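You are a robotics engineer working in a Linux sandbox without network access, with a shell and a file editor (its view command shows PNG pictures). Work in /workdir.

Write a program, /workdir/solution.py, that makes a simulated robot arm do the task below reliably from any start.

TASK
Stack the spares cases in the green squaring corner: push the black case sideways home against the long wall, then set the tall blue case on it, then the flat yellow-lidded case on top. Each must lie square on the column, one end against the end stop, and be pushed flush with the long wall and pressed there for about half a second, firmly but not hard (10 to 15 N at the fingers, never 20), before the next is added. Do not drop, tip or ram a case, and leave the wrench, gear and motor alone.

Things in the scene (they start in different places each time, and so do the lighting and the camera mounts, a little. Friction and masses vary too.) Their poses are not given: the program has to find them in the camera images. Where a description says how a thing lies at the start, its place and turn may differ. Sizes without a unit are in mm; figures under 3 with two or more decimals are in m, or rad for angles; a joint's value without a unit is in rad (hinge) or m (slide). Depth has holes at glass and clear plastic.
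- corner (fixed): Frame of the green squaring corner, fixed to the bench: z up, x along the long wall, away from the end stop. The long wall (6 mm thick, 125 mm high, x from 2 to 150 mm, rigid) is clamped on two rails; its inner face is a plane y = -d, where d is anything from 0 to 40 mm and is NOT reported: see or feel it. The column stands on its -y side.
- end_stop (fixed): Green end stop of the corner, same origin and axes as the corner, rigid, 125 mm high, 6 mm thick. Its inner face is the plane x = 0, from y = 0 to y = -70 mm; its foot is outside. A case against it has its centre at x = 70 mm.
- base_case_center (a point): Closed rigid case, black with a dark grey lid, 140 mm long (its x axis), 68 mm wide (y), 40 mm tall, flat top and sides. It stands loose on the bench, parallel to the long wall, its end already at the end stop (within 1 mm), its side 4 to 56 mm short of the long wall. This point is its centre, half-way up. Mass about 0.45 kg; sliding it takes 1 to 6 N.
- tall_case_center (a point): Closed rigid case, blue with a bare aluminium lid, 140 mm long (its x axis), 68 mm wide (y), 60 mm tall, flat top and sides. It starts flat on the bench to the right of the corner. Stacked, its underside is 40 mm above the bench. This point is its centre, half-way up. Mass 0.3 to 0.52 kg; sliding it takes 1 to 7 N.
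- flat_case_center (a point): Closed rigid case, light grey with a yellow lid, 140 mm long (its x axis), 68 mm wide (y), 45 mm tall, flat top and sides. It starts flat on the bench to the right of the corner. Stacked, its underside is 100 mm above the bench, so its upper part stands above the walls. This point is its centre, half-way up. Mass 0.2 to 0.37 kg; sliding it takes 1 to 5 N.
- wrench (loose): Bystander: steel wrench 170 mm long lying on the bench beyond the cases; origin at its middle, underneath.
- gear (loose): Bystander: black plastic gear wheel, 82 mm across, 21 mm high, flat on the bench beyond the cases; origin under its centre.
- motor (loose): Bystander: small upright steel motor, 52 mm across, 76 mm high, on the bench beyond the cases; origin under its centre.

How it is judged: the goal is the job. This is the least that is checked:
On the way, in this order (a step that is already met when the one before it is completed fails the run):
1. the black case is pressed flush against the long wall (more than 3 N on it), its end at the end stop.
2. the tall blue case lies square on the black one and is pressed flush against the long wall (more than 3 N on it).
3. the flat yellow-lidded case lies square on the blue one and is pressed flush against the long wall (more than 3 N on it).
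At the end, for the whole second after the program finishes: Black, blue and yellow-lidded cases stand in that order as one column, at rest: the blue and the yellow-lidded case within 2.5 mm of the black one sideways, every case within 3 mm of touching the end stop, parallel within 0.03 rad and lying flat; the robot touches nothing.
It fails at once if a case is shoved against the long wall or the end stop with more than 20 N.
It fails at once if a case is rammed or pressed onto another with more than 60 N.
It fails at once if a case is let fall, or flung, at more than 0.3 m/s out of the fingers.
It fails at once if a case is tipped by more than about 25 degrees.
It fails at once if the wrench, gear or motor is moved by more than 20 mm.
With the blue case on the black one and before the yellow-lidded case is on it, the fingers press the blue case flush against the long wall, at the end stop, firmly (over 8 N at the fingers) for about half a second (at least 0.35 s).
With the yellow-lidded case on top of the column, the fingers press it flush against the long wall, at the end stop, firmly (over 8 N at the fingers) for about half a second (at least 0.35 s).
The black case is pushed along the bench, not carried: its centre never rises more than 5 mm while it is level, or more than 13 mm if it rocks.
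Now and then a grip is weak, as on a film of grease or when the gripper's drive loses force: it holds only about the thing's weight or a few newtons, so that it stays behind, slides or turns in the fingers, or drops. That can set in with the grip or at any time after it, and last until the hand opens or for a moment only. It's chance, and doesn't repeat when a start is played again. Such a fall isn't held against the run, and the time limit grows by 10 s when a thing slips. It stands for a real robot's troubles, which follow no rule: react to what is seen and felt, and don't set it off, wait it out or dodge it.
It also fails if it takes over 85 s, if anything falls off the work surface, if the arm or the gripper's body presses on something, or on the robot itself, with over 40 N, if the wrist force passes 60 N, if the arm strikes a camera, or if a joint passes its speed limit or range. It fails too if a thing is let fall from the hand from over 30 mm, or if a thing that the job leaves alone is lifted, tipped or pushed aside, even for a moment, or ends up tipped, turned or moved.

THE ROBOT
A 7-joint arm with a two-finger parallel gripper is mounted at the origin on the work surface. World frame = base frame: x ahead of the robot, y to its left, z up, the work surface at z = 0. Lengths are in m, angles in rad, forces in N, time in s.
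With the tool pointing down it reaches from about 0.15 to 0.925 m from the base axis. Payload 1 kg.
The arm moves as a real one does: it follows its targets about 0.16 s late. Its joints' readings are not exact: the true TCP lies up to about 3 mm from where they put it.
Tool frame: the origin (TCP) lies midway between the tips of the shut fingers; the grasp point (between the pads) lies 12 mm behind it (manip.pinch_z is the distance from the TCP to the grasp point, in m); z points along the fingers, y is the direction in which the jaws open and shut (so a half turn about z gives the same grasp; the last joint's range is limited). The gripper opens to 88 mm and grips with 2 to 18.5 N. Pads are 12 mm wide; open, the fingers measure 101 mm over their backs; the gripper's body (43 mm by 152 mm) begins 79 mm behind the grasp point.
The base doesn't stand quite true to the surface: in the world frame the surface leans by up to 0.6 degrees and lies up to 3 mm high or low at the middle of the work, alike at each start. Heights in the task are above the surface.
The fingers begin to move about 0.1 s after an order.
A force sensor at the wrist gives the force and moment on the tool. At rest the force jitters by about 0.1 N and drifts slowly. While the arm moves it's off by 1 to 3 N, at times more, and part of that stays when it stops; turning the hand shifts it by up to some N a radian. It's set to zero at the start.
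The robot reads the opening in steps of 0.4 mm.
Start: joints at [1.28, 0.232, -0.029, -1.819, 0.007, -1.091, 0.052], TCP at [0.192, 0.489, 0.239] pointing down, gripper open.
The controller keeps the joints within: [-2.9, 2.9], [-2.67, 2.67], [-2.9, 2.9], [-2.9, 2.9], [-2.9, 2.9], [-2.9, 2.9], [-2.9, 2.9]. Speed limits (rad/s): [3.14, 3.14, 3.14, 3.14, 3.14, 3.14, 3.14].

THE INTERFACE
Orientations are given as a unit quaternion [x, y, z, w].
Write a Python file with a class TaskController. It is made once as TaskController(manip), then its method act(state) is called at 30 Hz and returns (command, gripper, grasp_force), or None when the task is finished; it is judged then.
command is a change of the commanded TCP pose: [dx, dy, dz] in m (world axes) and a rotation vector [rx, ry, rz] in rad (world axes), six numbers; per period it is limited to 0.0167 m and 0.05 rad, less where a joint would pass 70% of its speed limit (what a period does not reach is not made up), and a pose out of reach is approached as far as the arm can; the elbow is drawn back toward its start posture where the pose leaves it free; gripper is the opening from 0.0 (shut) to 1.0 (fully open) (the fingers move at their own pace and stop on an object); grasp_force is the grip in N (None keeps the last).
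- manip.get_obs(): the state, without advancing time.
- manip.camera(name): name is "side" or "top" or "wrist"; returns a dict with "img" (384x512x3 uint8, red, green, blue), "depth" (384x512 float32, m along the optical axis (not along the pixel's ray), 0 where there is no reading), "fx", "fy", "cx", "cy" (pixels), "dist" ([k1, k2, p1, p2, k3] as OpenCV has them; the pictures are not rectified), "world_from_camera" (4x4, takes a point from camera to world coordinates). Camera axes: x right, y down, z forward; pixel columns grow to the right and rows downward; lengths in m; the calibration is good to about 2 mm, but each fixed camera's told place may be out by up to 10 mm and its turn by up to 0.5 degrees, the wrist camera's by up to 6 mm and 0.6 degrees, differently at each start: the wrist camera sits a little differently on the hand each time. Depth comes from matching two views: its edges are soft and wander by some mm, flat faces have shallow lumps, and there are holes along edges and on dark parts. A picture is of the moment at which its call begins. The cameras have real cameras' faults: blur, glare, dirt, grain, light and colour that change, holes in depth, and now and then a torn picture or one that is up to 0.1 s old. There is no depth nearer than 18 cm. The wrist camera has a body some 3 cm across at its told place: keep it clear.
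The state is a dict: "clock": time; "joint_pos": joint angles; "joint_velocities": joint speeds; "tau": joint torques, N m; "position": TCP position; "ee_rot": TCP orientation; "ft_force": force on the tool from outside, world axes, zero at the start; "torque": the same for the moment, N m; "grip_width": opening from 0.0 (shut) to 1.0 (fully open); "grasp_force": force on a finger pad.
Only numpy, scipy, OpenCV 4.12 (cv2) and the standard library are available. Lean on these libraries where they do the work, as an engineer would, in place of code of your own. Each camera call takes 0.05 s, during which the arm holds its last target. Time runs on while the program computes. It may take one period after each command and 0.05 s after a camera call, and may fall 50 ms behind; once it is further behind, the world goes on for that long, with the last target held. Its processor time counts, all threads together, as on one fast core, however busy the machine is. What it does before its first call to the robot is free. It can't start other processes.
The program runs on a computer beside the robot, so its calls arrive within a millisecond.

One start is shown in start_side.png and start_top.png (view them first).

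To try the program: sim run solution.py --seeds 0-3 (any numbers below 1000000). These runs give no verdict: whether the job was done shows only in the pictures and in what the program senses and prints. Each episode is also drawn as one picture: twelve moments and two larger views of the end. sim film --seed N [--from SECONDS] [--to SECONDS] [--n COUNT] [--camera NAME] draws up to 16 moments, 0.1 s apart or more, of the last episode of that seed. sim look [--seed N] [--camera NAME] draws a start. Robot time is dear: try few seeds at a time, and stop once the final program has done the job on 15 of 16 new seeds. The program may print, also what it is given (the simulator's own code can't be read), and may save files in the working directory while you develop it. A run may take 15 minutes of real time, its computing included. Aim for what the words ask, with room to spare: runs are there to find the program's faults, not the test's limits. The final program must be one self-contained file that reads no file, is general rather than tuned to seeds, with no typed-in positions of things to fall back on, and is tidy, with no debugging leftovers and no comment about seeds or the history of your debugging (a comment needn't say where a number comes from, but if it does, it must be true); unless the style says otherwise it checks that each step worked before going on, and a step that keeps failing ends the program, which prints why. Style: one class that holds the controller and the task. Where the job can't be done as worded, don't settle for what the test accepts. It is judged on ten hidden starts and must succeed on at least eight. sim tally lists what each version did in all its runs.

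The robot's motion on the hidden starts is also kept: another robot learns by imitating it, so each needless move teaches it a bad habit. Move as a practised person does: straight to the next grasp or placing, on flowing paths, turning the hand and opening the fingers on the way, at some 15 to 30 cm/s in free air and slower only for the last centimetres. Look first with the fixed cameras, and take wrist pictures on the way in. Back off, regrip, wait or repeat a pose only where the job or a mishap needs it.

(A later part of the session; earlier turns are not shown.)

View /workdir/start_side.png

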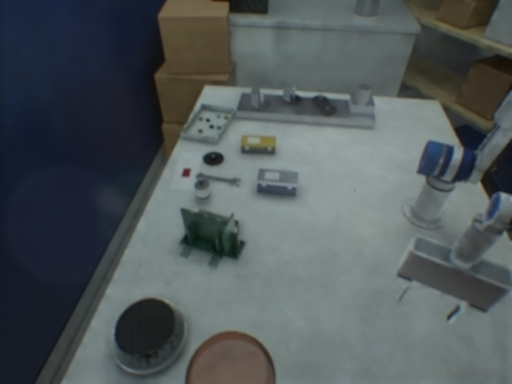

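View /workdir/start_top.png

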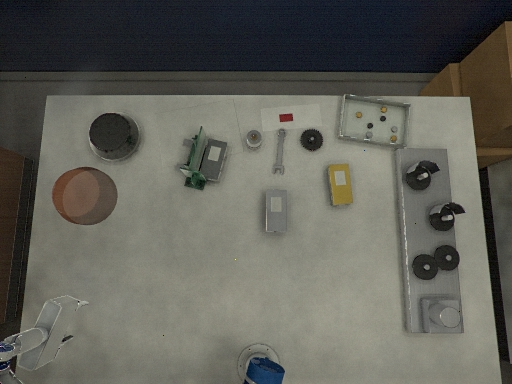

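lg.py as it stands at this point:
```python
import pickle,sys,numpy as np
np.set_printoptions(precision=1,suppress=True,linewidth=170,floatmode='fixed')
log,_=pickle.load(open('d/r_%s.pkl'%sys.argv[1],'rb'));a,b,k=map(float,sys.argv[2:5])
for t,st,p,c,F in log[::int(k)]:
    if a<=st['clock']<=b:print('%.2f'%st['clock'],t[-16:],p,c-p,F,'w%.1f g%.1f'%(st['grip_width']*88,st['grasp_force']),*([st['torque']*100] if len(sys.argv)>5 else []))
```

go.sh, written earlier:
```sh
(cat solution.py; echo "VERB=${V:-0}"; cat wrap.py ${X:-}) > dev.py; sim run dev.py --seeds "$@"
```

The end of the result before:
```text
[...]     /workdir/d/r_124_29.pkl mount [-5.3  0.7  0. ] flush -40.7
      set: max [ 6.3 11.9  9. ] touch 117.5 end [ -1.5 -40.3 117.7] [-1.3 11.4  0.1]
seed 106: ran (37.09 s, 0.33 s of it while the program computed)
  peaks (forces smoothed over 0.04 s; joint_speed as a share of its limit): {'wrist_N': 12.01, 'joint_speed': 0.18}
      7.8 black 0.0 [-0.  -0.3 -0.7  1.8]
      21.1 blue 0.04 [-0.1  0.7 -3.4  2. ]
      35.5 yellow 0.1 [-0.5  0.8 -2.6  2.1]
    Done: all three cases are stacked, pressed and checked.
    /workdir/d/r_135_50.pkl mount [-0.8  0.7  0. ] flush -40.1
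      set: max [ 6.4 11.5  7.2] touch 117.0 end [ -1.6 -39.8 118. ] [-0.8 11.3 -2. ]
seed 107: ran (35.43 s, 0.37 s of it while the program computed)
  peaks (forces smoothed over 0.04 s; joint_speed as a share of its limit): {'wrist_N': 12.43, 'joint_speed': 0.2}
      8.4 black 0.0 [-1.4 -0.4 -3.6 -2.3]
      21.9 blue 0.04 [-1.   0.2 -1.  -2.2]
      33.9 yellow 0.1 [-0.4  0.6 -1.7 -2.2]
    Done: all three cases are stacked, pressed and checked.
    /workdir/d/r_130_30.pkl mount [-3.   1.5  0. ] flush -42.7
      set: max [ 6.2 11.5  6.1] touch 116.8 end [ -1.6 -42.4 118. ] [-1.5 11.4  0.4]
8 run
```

```bash
cd /workdir; bash go.sh 108-115 | grep -v -e printed -e drawn -e 'set:'; cat > sm.py <<'E'
import pickle,glob,itertools,os,numpy as np
for f in sorted(glob.glob('d/r_*'),key=os.path.getmtime):
    log,_=pickle.load(open(f,'rb'));o=f[4:-4].ljust(7)
    for t,G in itertools.groupby(log,lambda l:'square' if 'square' in l[0] and 'lower' not in l[0] else 'set' if 'down/feel' in l[0] else ''):
        G=list(G);F=np.array([l[4] for l in G]);g=np.array([l[1]['grasp_force'] for l in G])*2
        if t=='square' and len(G)>20:o+=' |P %.1f/%.1f t%.2f/%.2f'%(F[:,1].max(),g.max(),(F[:,1]>10).sum()/30,(g>8).sum()/30)
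        if t=='set':T=[l for l in G if 'touch' in l[0]][-1];o+=' |S z%.0f%+.1f x%+.1f'%(T[2][2],G[-1][2][2]-T[2][2],G[-1][2][0])
    print(o)
E
python sm.py
```

```text
seed 108: ran (33.53 s, 0.4 s of it while the program computed)
  peaks (forces smoothed over 0.04 s; joint_speed as a share of its limit): {'wrist_N': 13.29, 'joint_speed': 0.24}
      7.2 black 0.0 [ 0.2  0.4 -7.2 -3.2]
      20.7 blue 0.04 [-0.8  0.6 -6.9 -3. ]
      32.0 yellow 0.1 [-1.   0.8 -6.9 -2.9]
    Done: all three cases are stacked, pressed and checked.
    /workdir/d/r_111_48.pkl mount [-1.5 -1.5  0. ] flush -42.3
seed 109: ran (33.02 s, 0.38 s of it while the program computed)
  peaks (forces smoothed over 0.04 s; joint_speed as a share of its limit): {'wrist_N': 14.02, 'joint_speed': 0.36}
      6.8 black 0.0 [-0.5  1.2 -9.   2.3]
      18.2 blue 0.04 [-0.6  0.9 -6.7  2.9]
      31.5 yellow 0.1 [-0.3  0.8 -2.3  3.1]
    Done: all three cases are stacked, pressed and checked.
    /workdir/d/r_96_57.pkl mount [-6.   2.2  0. ] flush -38.2
seed 110: ran (35.39 s, 0.39 s of it while the program computed)
  peaks (forces smoothed over 0.04 s; joint_speed as a share of its limit): {'wrist_N': 11.63, 'joint_speed': 0.22}
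      7.8 black 0.0 [ 0.4  0.5 -1.   2. ]
      19.9 blue 0.04 [0.6 0.5 3.8 2.2]
      33.8 yellow 0.1 [0.5 0.9 2.3 2.5]
    Done: all three cases are stacked, pressed and checked.
    /workdir/d/r_115_54.pkl mount [-0.  -3.8  0. ] flush -38.8
seed 111: ran (33.8 s, 0.37 s of it while the program computed)
  peaks (forces smoothed over 0.04 s; joint_speed as a share of its limit): {'wrist_N': 11.7, 'joint_speed': 0.2}
      8.3 black 0.0 [ -0.8   0.1 -11.6  -0.7]
      20.8 blue 0.04 [-0.2  0.4 -7.3 -0.6]
      32.2 yellow 0.1 [ 0.1  0.5 -2.7 -0.6]
    Done: all three cases are stacked, pressed and checked.
    /workdir/d/r_129_26.pkl mount [-1.5 -1.5  0. ] flush -40.4
seed 112: ran (32.8 s, 0.33 s of it while the program computed)
  peaks (forces smoothed over 0.04 s; joint_speed as a share of its limit): {'wrist_N': 12.2, 'joint_speed': 0.33}
      7.9 black 0.0 [-0.4 -0.1 -9.8  0.6]
      19.8 blue 0.04 [-0.6  0.4 -3.8  0.7]
      31.2 yellow 0.1 [-0.5  0.5 -6.8  0.8]
    Done: all three cases are stacked, pressed and checked.
    /workdir/d/r_129_36.pkl mount [-3.8  0.7  0. ] flush -40.1
seed 113: ran (33.51 s, 0.42 s of it while the program computed)
  peaks (forces smoothed over 0.04 s; joint_speed as a share of its limit): {'wrist_N': 12.66, 'joint_speed': 0.29}
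      7.8 black 0.0 [-1.6  0.2 -3.6  0.3]
      19.1 blue 0.04 [-1.1  0.  -7.4  0.1]
      32.0 yellow 0.1 [-1.6 -0.3 -2.1  0. ]
    Done: all three cases are stacked, pressed and checked.
    /workdir/d/r_96_37.pkl mount [-1.5  6.   0. ] flush -39.6
seed 114: ran (31.95 s, 0.45 s of it while the program computed)
  peaks (forces smoothed over 0.04 s; joint_speed as a share of its limit): {'wrist_N': 12.34, 'joint_speed': 0.28}
      7.4 black 0.0 [ -0.2   0.4 -11.7  -2.4]
      19.6 blue 0.04 [  0.2   0.8 -12.6  -2.3]
      30.4 yellow 0.1 [ 0.6  0.9 -9.8 -2.2]
    Done: all three cases are stacked, pressed and checked.
    /workdir/d/r_100_12.pkl mount [-1.5  0.7  0. ] flush -41.8
seed 115: ran (36.51 s, 0.44 s of it while the program computed)
  peaks (forces smoothed over 0.04 s; joint_speed as a share of its limit): {'wrist_N': 11.86, 'joint_speed': 0.19}
      8.4 black 0.0 [ -1.7  -0.1 -12.   -6.5]
      22.3 blue 0.04 [-0.9  0.1 -3.4 -6.8]
      35.0 yellow 0.1 [-0.6  0.5 -1.4 -7. ]
    Done: all three cases are stacked, pressed and checked.
    /workdir/d/r_132_32.pkl mount [-1.5  6.   0. ] flush -43.8
8 run
120_37  |P 11.4/11.3 t0.63/0.87 |S z73+0.0 x-0.3 |P 11.8/11.9 t0.67/1.00 |S z118+0.1 x+0.5 |P 11.7/11.5 t0.70/0.93
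112_37  |P 12.2/11.6 t0.67/0.77 |S z72+0.1 x+0.3 |P 12.0/11.9 t0.67/0.90 |S z117+0.1 x+0.3 |P 12.2/11.8 t0.70/0.93
124_16  |P 11.9/11.7 t0.67/0.97 |S z73+0.0 x+0.8 |P 11.8/11.4 t0.70/0.97 |S z118-0.0 x+1.1 |P 11.9/11.9 t0.70/0.97
119_62  |P 11.6/11.6 t0.67/0.90 |S z72+0.4 x-1.3 |P 11.7/11.6 t0.70/0.97 |S z118+0.1 x+0.0 |P 11.6/11.3 t0.70/0.97
109_34  |P 11.8/11.8 t0.67/0.90 |S z73+0.0 x+0.3 |P 12.1/11.9 t0.67/0.87 |S z118+0.0 x+0.8 |P 11.9/11.9 t0.67/0.90
124_29  |P 11.9/12.2 t0.67/1.03 |S z72+0.0 x+0.7 |P 12.0/12.0 t0.67/1.00 |S z118+0.3 x-0.2 |P 11.9/11.8 t0.67/0.97
135_50  |P 10.9/11.2 t0.63/0.93 |S z72-0.0 x+0.0 |P 11.6/11.2 t0.70/0.97 |S z117+0.4 x+0.1 |P 11.8/11.9 t0.70/1.10
130_30  |P 11.8/12.3 t0.67/1.00 |S z72+0.1 x-0.3 |P 11.9/11.4 t0.70/1.00 |S z117+0.0 x-0.3 |P 11.7/11.7 t0.70/1.00
111_48  |P 11.7/11.4 t0.67/0.80 |S z72-0.1 x+0.0 |P 12.0/11.6 t0.67/0.93 |S z117+0.2 x-0.3 |P 11.9/11.4 t0.67/0.87
115_54  |P 11.5/11.3 t0.67/0.87 |S z73-0.0 x-0.4 |P 11.8/11.5 t0.67/0.93 |S z118+0.1 x+0.9 |P 11.7/11.6 t0.70/0.97
129_26  |P 11.8/11.6 t0.67/0.93 |S z72+0.0 x+0.5 |P 11.8/11.5 t0.70/0.97 |S z117+0.1 x+1.0 |P 11.9/11.7 t0.70/0.97
96_57   |P 11.9/12.0 t0.63/0.80 |S z73+0.1 x-0.3 |P 11.8/11.6 t0.67/0.87 |S z122+0.3 x+0.6 |P 11.9/12.0 t0.70/0.90
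129_36  |P 11.3/11.3 t0.63/0.87 |S z72+0.1 x-0.1 |P 11.7/11.7 t0.67/1.00 |S z117+0.1 x-0.2 |P 11.7/11.6 t0.70/1.03
100_12  |P 12.3/12.2 t0.67/0.83 |S z72-0.0 x+0.7 |P 12.3/12.3 t0.67/0.83 |S z117+0.0 x+1.0 |P 12.2/11.7 t0.67/0.77
96_37   |P 12.5/12.6 t0.67/0.80 |S z73+0.1 x-1.4 |P 12.4/12.2 t0.67/0.83 |S z118+0.3 x-0.6 |P 12.3/12.2 t0.70/0.90
132_32  |P 11.8/11.8 t0.67/0.93 |S z72+0.0 x-1.0 |P 11.8/11.8 t0.70/1.07 |S z117+0.0 x-1.0 |P 11.7/11.7 t0.73/1.07
```

```bash
cd /workdir; python lg.py 96_57 21.5 27 5; cp $(ls -t pics/*_109.png|head -1) d/f.png
cat > pc.py <<'E'
_s=TaskController.step
def step(s,guarded=True):
    if s.held=='blue' and not hasattr(s,'once') and s.log[-1][2][1]>-70:
        s.once=1;raise RuntimeError('pretended bump')
    return _s(s,guarded)
TaskController.step=step
E
X=pc.py bash go.sh 12; awk 'length>105{print FNR": "length}' solution.py; sed -n 45,290p solution.py; sim tally
```

View /workdir/d/f.png

```text
21.60 stack/pick [ -36.6 -533.4   22.4] [ 0.1 -0.1 -3.5] [-0.0 -0.5  0.8] w87.9 g0.0
21.77 stack/pick [ -36.4 -533.5   19.8] [-0.1 -0.0 -0.9] [-0.0 -0.7  0.3] w76.6 g0.0
21.93 stack/carry [ -36.1 -533.9   19.7] [-0.5  0.3  5.9] [ 0.7 -1.4 -4.0] w67.7 g18.5
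22.10 stack/carry [ -38.5 -532.5   24.4] [ 1.9 -1.0 24.5] [-0.4 -0.5  3.7] w67.7 g18.5
22.27 stack/carry [ -38.0 -532.0   46.1] [ 1.5 -1.5 36.1] [-0.5 -0.4  4.9] w67.7 g18.5
22.43 stack/carry [ -37.3 -532.4   77.7] [ 0.8 -1.1 37.9] [-0.8 -0.5  5.0] w67.7 g18.5
22.60 stack/carry [ -37.0 -532.0  110.2] [ 1.9 11.0 29.3] [-1.2  0.7  3.9] w67.7 g18.5
22.77 stack/carry [ -36.2 -522.0  135.1] [ 5.0 35.9 11.6] [-1.2  0.2  2.4] w67.7 g18.5
22.93 stack/carry [ -30.9 -491.0  145.8] [ 4.6 49.6  0.7] [0.4 0.4 1.0] w67.7 g18.5
23.10 stack/carry [ -26.5 -447.8  146.9] [ 5.3 51.2 -0.6] [-0.4 -0.6  3.6] w67.7 g18.5
23.27 stack/carry [ -21.7 -403.4  146.9] [ 5.4 51.4 -0.8] [ 0.3 -0.4  6.9] w67.7 g18.5
23.43 stack/carry [ -16.5 -358.8  146.7] [ 5.3 51.5 -0.8] [ 0.4 -0.4  2.2] w67.7 g18.5
23.60 stack/carry [ -12.6 -314.3  146.6] [ 6.4 51.8 -0.9] [0.1 1.2 3.2] w67.7 g18.5
23.77 stack/carry [  -7.4 -269.8  146.7] [ 6.2 52.0 -1.2] [-0.9 -1.2  1.8] w67.7 g18.5
23.93 stack/carry [  -2.3 -225.3  146.5] [ 6.0 52.2 -1.2] [-1.0 -1.9  2.8] w67.7 g18.5
24.10 stack/carry [   2.9 -180.8  146.4] [ 5.7 51.8 -1.2] [ 0.3 -0.5  3.7] w67.7 g18.5
24.27 stack/carry [   7.8 -137.0  146.2] [ 3.7 44.4 -1.2] [-0.2  1.1  2.7] w67.7 g18.5
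24.43 stack/carry [ 10.8 -99.7 146.0] [ 1.2 34.1 -1.0] [-0.7 -1.2  2.9] w67.7 g18.5
24.60 stack/carry [ 11.7 -70.9 145.9] [ 0.3 30.4 -0.9] [-0.4 -0.5  2.1] w67.7 g18.5
24.77 carry/touch_down [ 12.2 -44.6 145.6] [-0.7 23.5 -2.5] [-1.3 -0.4 -0.4] w67.7 g18.5
24.93 carry/touch_down [ 11.6 -24.0 143.4] [-1.7  9.8 -7.1] [-0.4  0.4  1.5] w67.7 g18.5
25.10 carry/touch_down [  9.5 -14.3 137.2] [ -1.9   0.1 -10.4] [0.5 0.6 0.4] w67.7 g18.5
25.27 carry/touch_down [  8.5 -13.9 128.8] [-2.2 -0.4 -7.8] [ 0.3 -0.2  0.8] w67.7 g18.5
25.43 eel_support/feel [  6.6 -14.4 122.5] [-0.6  0.1 -3.4] [-0.1  0.2 -0.4] w67.7 g18.5
25.60 /touch_down/feel [  7.2 -13.9 122.1] [-1.2 -0.4 -3.8] [  1.4   0.4 -11.5] w67.7 g18.5
25.77 ck/set_down/feel [  7.3 -13.7 122.2] [-2.7 -0.1  1.6] [-0.9 -0.6 -4.1] w67.7 g18.5
25.93 ck/set_down/feel [  4.8 -13.9 122.4] [-2.5  0.1  1.7] [-0.4  0.0 -1.4] w67.7 g18.5
26.10 ck/set_down/feel [  2.2 -13.8 123.0] [-2.5  0.0  0.6] [ 0.2 -0.3 -0.3] w67.7 g18.5
26.27 ck/set_down/feel [  0.6 -13.9 123.7] [-3.2  0.1 -0.5] [-1.8 -0.1 -0.0] w67.7 g18.5
26.43 ck/set_down/feel [  0.4 -14.0 124.4] [-3.8  0.2 -2.1] [-5.3 -0.4  0.3] w67.7 g18.5
26.60 ck/set_down/feel [  0.4 -14.1 124.5] [-2.4  0.3 -3.8] [-5.6 -0.1  0.0] w67.7 g18.5
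26.77 ck/set_down/feel [  0.5 -14.2 123.7] [-1.3  0.4 -4.4] [-4.6 -0.3 -1.0] w67.7 g18.5
26.93 set_down/release [  0.7 -14.2 122.2] [-0.7  0.4 -3.4] [-2.4  0.9 -8.4] w67.7 g18.5
seed 12: stopped at 43.93 s: the program stopped with an error, or used up its computing time (43.93 s, 0.45 s of it while the program computed)
  peaks (forces smoothed over 0.04 s; joint_speed as a share of its limit): {'wrist_N': 11.82, 'joint_speed': 0.26}
  printed:
    Traceback (most recent call last):
      File "/workdir/dev.py", line 627, in act
        if D:print('  set: max',abs(np.array([l[4] for l in D])).max(0),'touch %.1f'%T[-1][2][2],'end',D[-1][2],D[-1][4])
                                                                                     ~^^^^
    IndexError: list index out of range
      7.1 black 0.0 [ 0.4 -0.2 -8.5  3.7]
    12.9 s, blue case: pretended bump
      32.2 blue 0.04 [-0.2  0.4 -6.7  3.8]
      43.7 yellow 0.1 [-0.2  0.7 -4.2  3.9]
    Done: all three cases are stacked, pressed and checked.
    /workdir/d/r_113_39.pkl mount [1.5 0.7 0. ] flush -38.7
seed 12 drawn, picture: /workdir/pics/film_35_12.png
1 run
PRESS_FORCE = 13.0
FIRM_FORCE = 10.0
PRESS_TIME = 0.45  # above FIRM_FORCE; the arm's lag adds a little
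BUMP_FORCE = 12.0


class TaskController:
    def __init__(self, manip):
        cv2.setNumThreads(1)
        self.manip = manip
        self.state = manip.get_obs()
        self.forces = deque([self.state["ft_force"]], maxlen=4)
        self.zero = np.zeros(3)
        self.sent = self.state["position"], Rotation.from_quat(self.state["ee_rot"])
        self.trail = deque([self.hand()] * BLEND, maxlen=BLEND)
        self.route = deque()
        self.opening = OPEN
        self.held = None  # name of the case in the fingers
        self.mount_error = np.zeros(3)  # of the wrist camera, in its own axes
        self.cases = {}  # name -> pose, level of its underside, bench height under it
        self.column = None  # pose of the column frame, bench height under it
        self.flush_y = -HALF[1] - FINGER  # TCP in the column frame when a case is flush
        self.task = self.run()

    def act(self, state):
        self.state = state
        self.forces.append(state["ft_force"])
        return next(self.task, None)

    # ------------------------------------------------------------------ the task

    def run(self):
        try:
            self.calibrate_wrist_camera()
            self.survey()
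            yield from self.persist(self.find_corner, "black")
            for name, following in (("black", "blue"), ("blue", "yellow"), ("yellow", None)):
                yield from self.persist(self.stack, name, following)
            yield from self.finish_route()
        except RuntimeError as error:
            print(f"Stopped: {error}")
        else:
            print("Done: all three cases are stacked, pressed and checked.")

    def persist(self, step, name, *args):
        """Do a step on a case; after a mishap, get clear, find the case and try again."""
        for attempt in range(ATTEMPTS):
            try:
                if attempt:
                    yield from self.get_clear(name)
                    yield from self.find_again(name)
                yield from step(name, *args)
                return
            except RuntimeError as error:
                print(f"{self.state['clock']:.1f} s, {name} case: {error}")
        yield from self.get_clear(name)
        raise RuntimeError(f"step '{step.__name__}' keeps failing for the {name} case")

    def find_corner(self, name):
        """Come in beside the bottom case and fix the column frame from it and the wall."""
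        case = self.cases[name]
        beside = -HALF[1] - FINGER - STANDOFF
        above = self.at(case, -0.015, beside, HEIGHT[name] + LOOK_HEIGHT + 0.02, PUSH_LEAN)
        lower = self.at(case, 0, beside, MOTOR_HEIGHT + CLEARANCE, PUSH_LEAN)
        view = yield from self.look_on_way_in(name, above, lower)
        case = self.cases[name]
        upright = (view.height > 0.055) & (view.height < 0.115)
        x, y = self.local(case.pose, view.xy[upright]).T
        wall = (abs(x - 0.005) < 0.06) & (y > HALF[1] - 0.005) & (y < HALF[1] + 0.07)
        if wall.sum() < 100:
            raise RuntimeError("the long wall is not to be seen beside it")
        wall &= abs(y - np.median(y[wall])) < 0.004
        slope, offset = np.polyfit(x[wall], y[wall], 1)
        centre = self.at(case, 0, offset - HALF[1], 0)[:2]
        self.column = SimpleNamespace(pose=np.r_[centre, case.pose[2] + slope], bench=case.bench)

    def stack(self, name, following):
        """Bring a case onto the column, unless it already lies there, and square it."""
        if not self.on_column(name):
            if name == "black":
                raise RuntimeError("it lies too far from the corner to be pushed home")
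            yield from self.pick(name)
            yield from self.carry(name)
            yield from self.set_down(name)
        yield from self.square(name, following)

    def pick(self, name):
        case = self.cases[name]
        lid = case.level + HEIGHT[name]
        self.opening = OPEN
        yield from self.look_on_way_in(name, self.above(name), self.at(case, 0, 0, lid + 0.06))
        case = self.cases[name]
        self.tare()
        self.head((self.at(case, 0, 0, lid + 0.025), MEDIUM),
                  (self.at(case, 0, 0, lid - GRIP_DEPTH), 0.1))
        yield from self.finish_route()
        self.opening = 0.0
        gripped = yield from self.wait(0.5, lambda: self.state["grasp_force"] > 0.8 * GRIP_FORCE)
        if not gripped or abs(self.width() - 2 * HALF[1]) > 0.005:
            raise RuntimeError("the fingers have no firm grip on it")
        self.held = name

    def carry(self, name):
        """Lift the case over the loose things and bring it in sideways past the end stop."""
        x, y = 0.012, self.flush_y + FINGER + HALF[1] - WALL_GAP
        seated, cruise = STACKED[name] + HEIGHT[name] - GRIP_DEPTH, self.cruise_height(name)
        self.head((self.at(self.cases[name], 0, 0, cruise), 0.2),
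                  (self.at(self.column, x, y - 0.085, cruise), FAST),
                  (self.at(self.column, x, y, seated + CLEARANCE), MEDIUM))
        yield from self.wait(8.0, lambda: not self.route)
        yield from self.touch_down(self.at(self.column, 0.006, y, seated))

    @staticmethod
    def cruise_height(name):
        return max(STACKED[name], MOTOR_HEIGHT) + CLEARANCE + HEIGHT[name] - GRIP_DEPTH

    def touch_down(self, seated):
        """Lower the held case until it is borne, which should be at the hand pose `seated`."""
        self.tare()
        self.head((seated + [0, 0, 0.003, 0, 0], 0.06))
        yield from self.wait(4.0, lambda: self.route_done() or -self.applied()[2] > 5)
        if -self.applied()[2] > 3:
            self.halt()
        else:
            self.tare()
        yield from self.feel_support()
        if self.hand()[2] > seated[2] + 0.005:  # it has slid or turned in the grip: press it flat
            yield from self.feel([0, 0, -12], [0, 0, 2], lambda f: -f[2] > 10, 0.04, "its support")
        self.halt()

    def feel_support(self):
        yield from self.feel([0, 0, -4], [0, 0, 3.5], lambda f: -f[2] > 2.5, 0.04, "its support")

    def set_down(self, name):
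        """Slide the lightly resting case to the end stop, seat it and let go."""
        yield from self.feel([-7, 0, -2], [2.2, 0, 1.5], lambda f: -f[0] > 4.5 and -f[2] < 3,
                             0.025, "the end stop")
        yield from self.feel([-1.5, 0, -4], [2, 0, 2.5], lambda f: -f[2] > 2, 0.01, "the column")
        yield from self.release()
        y = self.local(self.column.pose, self.hand()[:2])[1]
        self.cases[name] = SimpleNamespace(pose=self.at(self.column, 0, y, 0)[[0, 1, 3]],
                                           level=STACKED[name], bench=self.column.bench)
        self.head((self.at(self.column, 0, y, STACKED[name] + HEIGHT[name] + 0.02), MEDIUM))
        yield from self.wait(1.0, lambda: not self.route)

    def square(self, name, following):
        """Press a case against the long wall, and check it while leaving for the next one."""
        x, y = self.local(self.column.pose, self.cases[name].pose[:2])
        if x > END_GAP and y > -0.02:
            yield from self.push_to_end_stop(name)
        yield from self.press(name)
        lid = STACKED[name] + HEIGHT[name]
        y = self.flush_y - STANDOFF
        self.head((self.at(self.column, 0, y, STACKED[name] + PUSH_HEIGHT, PUSH_LEAN), 0.08))
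        yield from self.wait(1.0, lambda: self.applied()[1] < 6, guarded=False)
        self.route.append((self.at(self.column, 0, y - 0.01, lid + 0.09, PUSH_LEAN), 0.2))
        if following:
            self.route.append((self.above(following), FAST))
        yield from self.wait(2.0, lambda: self.hand()[2] > self.column.bench + lid + 0.05)
        for _ in range(4):
            seen = self.measure(self.view("wrist"), name, self.column.pose, STACKED[name])
            if seen and self.is_home(name, seen):
                return
            yield from self.wait(0.1)
        yield from self.find_again(name)
        if not self.is_home(name, self.cases[name]):
            raise RuntimeError("it does not lie square in the corner")

    def offset(self, name, case):
        """How far a case is from home: along the wall, across it, in height and in turn."""
        return np.r_[self.local(self.column.pose, case.pose[:2]), case.level - STACKED[name],
                     case.pose[2] - self.column.pose[2]]

    def on_column(self, name):
        """Whether a case lies at its level, near enough to home to be pushed there."""
        return np.all(abs(self.offset(name, self.cases[name])) < [0.04, 0.07, 0.004, 0.4])

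    def is_home(self, name, case):
        offset = self.offset(name, case)
        return offset[0] <= END_GAP and np.all(abs(offset) < [0.003, 0.0025, 0.003, 0.025])

    def press(self, name):
        """Slide a case to the long wall with the shut fingertips and press it there."""
        case = self.cases[name]
        x, y, _, turn = self.offset(name, case)
        z = STACKED[name] + PUSH_HEIGHT
        yield from self.lower_fingertips(name, x, y - HALF[1] / np.cos(turn) - FINGER - STANDOFF, z)
        # The stroke slants a little toward the end stop to keep the case against it.
        self.head((self.at(self.column, x - 0.002, self.flush_y + 0.006, z + 0.001, PUSH_LEAN), SLOW))
        yield from self.wait(4.0, lambda: not self.route or self.applied()[1] > 9, guarded=False)
        if self.route:
            self.halt()
        yield from self.feel([-2, PRESS_FORCE, 0], [1.2, 2.2, 0.9], lambda f: f[1] > FIRM_FORCE,
                             0.07, "the long wall", PRESS_TIME)
        reached = self.local(self.column.pose, self.hand()[:2])[1]
        if abs(reached - self.flush_y) > (0.007 if name == "black" else 0.0025):
            raise RuntimeError(f"it stopped {1000 * (self.flush_y - reached):.0f} mm from flush")
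        if name == "black":
            self.flush_y = reached
        case.pose = self.column.pose

    def push_to_end_stop(self, name):
        """Push on the far end of a case that lies short of the end stop."""
        case = self.cases[name]
        gap, side = self.offset(name, case)[:2]
        x, y, z = gap + HALF[0] + FINGER + STANDOFF, side / 2, STACKED[name] + 0.030
        yield from self.lower_fingertips(name, x, y, z)
        yield from self.feel([-10, 0, 0], [2, 0, 0.6], lambda f: -f[0] > 8, gap + 0.03, "the end stop")
        case.pose = self.at(self.column, 0, side, 0)[[0, 1, 3]]
        self.head((self.at(self.column, x, y, z, PUSH_LEAN), SLOW),
                  (self.at(self.column, x, y, z + HEIGHT[name], PUSH_LEAN), MEDIUM))
        yield from self.wait(3.0, lambda: not self.route, guarded=False)

    def lower_fingertips(self, name, x, y, z):
        """Cross a case's lid, shutting the fingers, and go down at a place in the column frame."""
        lid = STACKED[name] + HEIGHT[name]
        self.head((self.at(self.column, x, y, lid + 0.02, PUSH_LEAN), MEDIUM))
        yield from self.wait(1.0, lambda: self.hand()[2] > self.column.bench + lid - 0.004)
        self.opening = 0.0
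        if not (yield from self.wait(1.5, lambda: self.width() < 0.055)):
            raise RuntimeError("the fingers do not shut")
        self.route.append((self.at(self.column, x, y, z, PUSH_LEAN), 0.1))
        yield from self.finish_route()
        yield from self.wait(0.1)
        self.tare()

    def release(self):
        self.held = None
        self.opening = max(self.opening, RELEASED)
        yield from self.wait(1.0, lambda: self.width() > RELEASED - 0.003, guarded=False)

    def put_back(self, name):
        """Return the held case to the place it was taken from."""
        case, cruise = self.cases[name], self.cruise_height(name)
        free, back = self.backed_off(), self.at(case, 0, 0, cruise)
        self.head((free, SLOW), (np.r_[free[:2], back[2], free[3:]], MEDIUM), (back, MEDIUM))
        yield from self.finish_route(guarded=False)
        yield from self.touch_down(self.at(case, 0, 0, case.level + HEIGHT[name] - GRIP_DEPTH))

    def get_clear(self, name):
        """After a mishap: stop, let go of a case once it is borne, and rise."""
        self.halt()
        case = self.cases[name]
        if self.held:
            try:
                if self.spans_case():
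version 1, probe.py: 4 runs, on seeds 0-3; peak wrist force 0 N, highest fall 0 mm, largest shift of a thing to be left alone 0 mm
version 2, e1.py: 2 runs, on seeds 0-1; peak wrist force 40 N, highest fall 3 mm, largest shift of a thing to be left alone 0 mm
version 3, dev.py: 2 runs, on seeds 0-1; peak wrist force 15 N, highest fall 0 mm, largest shift of a thing to be left alone 0 mm
version 4, dev.py: 8 runs, on seeds 2-9; peak wrist force 13 N, highest fall 0 mm, largest shift of a thing to be left alone 0 mm
version 5, dev.py: 1 runs, on seeds 10; peak wrist force 12 N, highest fall 61 mm, largest shift of a thing to be left alone 0 mm
version 6, dev.py: 1 runs, on seeds 11; peak wrist force 13 N, highest fall 0 mm, largest shift of a thing to be left alone 0 mm
version 7, dev.py: 16 runs, on seeds 100-115; peak wrist force 14 N, highest fall 0 mm, largest shift of a thing to be left alone 0 mm
version 8, dev.py: 1 runs, on seeds 12; peak wrist force 12 N, highest fall 0 mm, largest shift of a thing to be left alone 0 mm
The program as it stands hasn't run.
```

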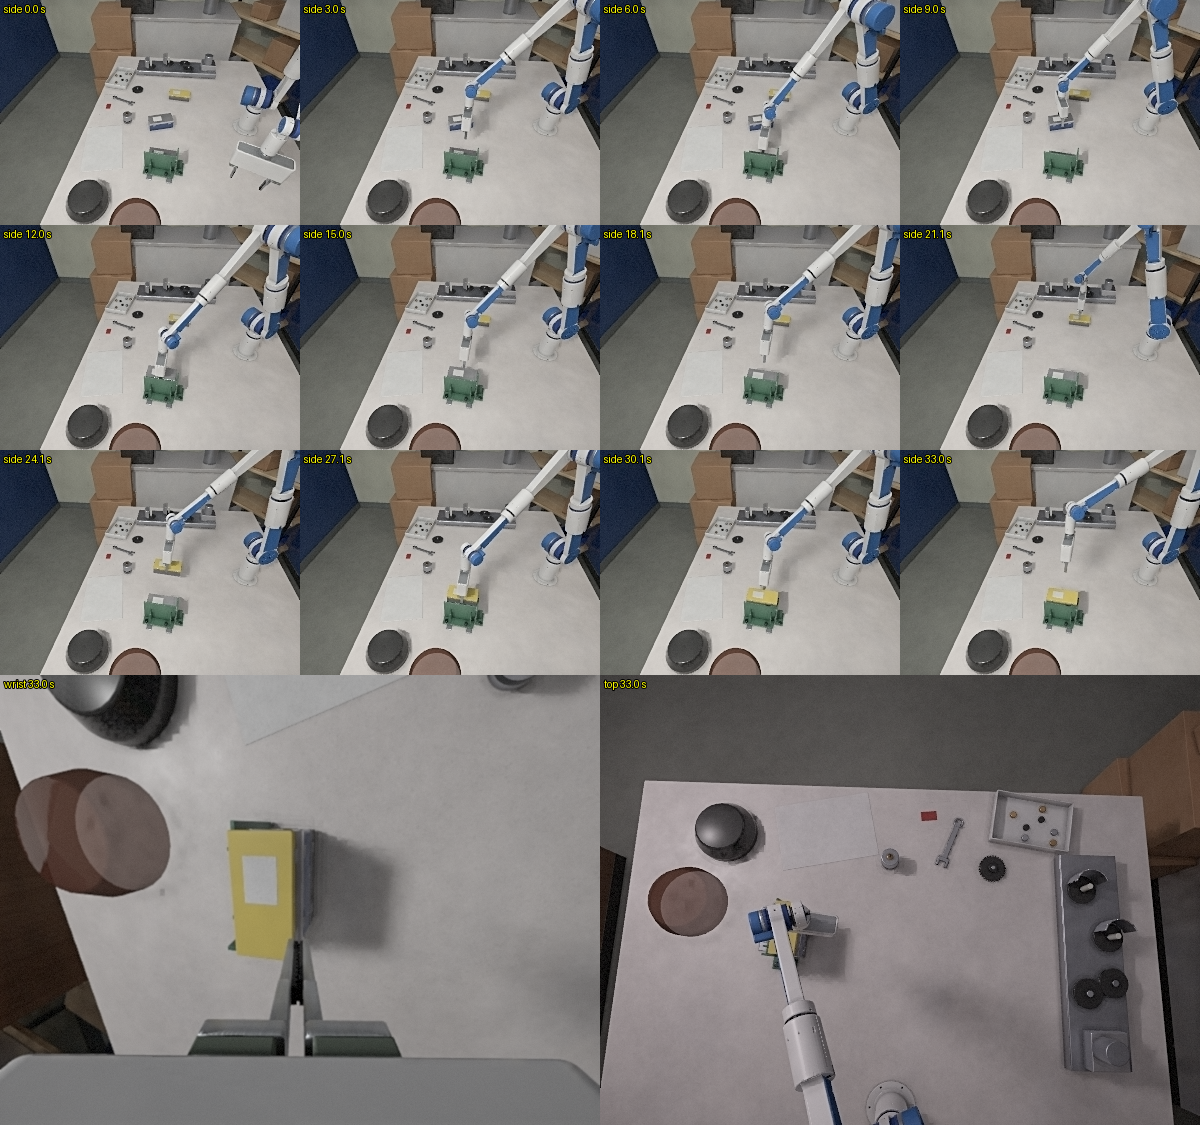

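```bash
cd /workdir; sim run solution.py --seeds 200-201; cp $(ls -t pics/*_201.png|head -1) d/f.png; sim tally | tail -3
```

View /workdir/d/f.png

```text
seed 200: ran (35.07 s, 0.4 s of it while the program computed)
  peaks (forces smoothed over 0.04 s; joint_speed as a share of its limit): {'wrist_N': 12.99, 'joint_speed': 0.24}
  printed:
    Done: all three cases are stacked, pressed and checked.
seed 201: ran (33.87 s, 0.37 s of it while the program computed)
  peaks (forces smoothed over 0.04 s; joint_speed as a share of its limit): {'wrist_N': 12.41, 'joint_speed': 0.28}
  printed:
    Done: all three cases are stacked, pressed and checked.
seed 200 drawn, picture: /workdir/pics/film_37_200.png
seed 201 drawn, picture: /workdir/pics/film_37_201.png
2 run
version 7, dev.py: 16 runs, on seeds 100-115; peak wrist force 14 N, highest fall 0 mm, largest shift of a thing to be left alone 0 mm
version 8, dev.py: 1 runs, on seeds 12; peak wrist force 12 N, highest fall 0 mm, largest shift of a thing to be left alone 0 mm
version 9, solution.py as it stands: 2 runs, on seeds 200-201; peak wrist force 13 N, highest fall 0 mm, largest shift of a thing to be left alone 0 mm
```

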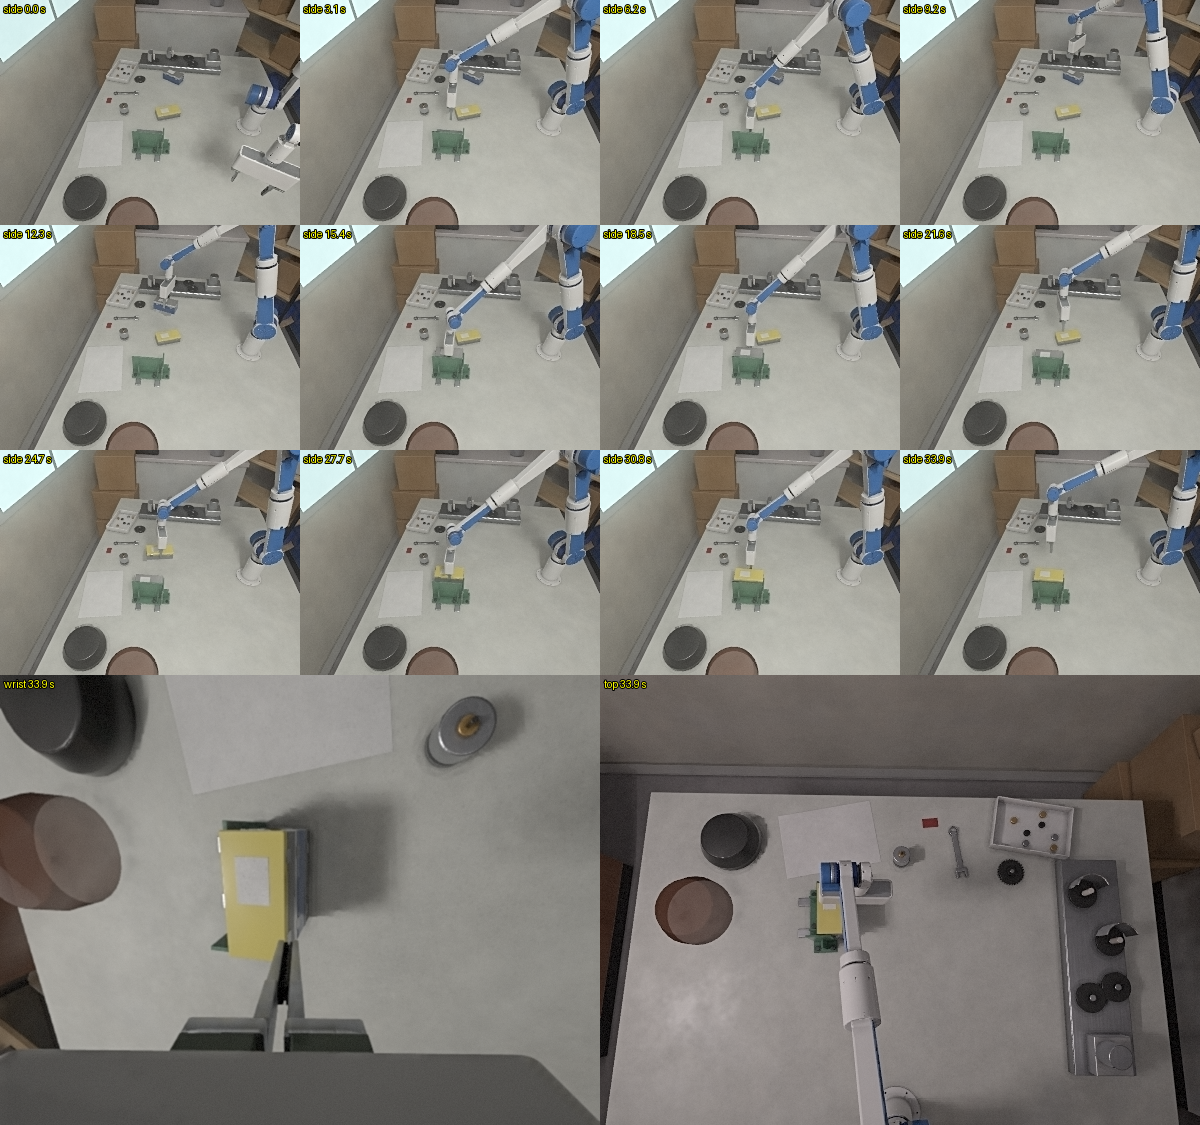

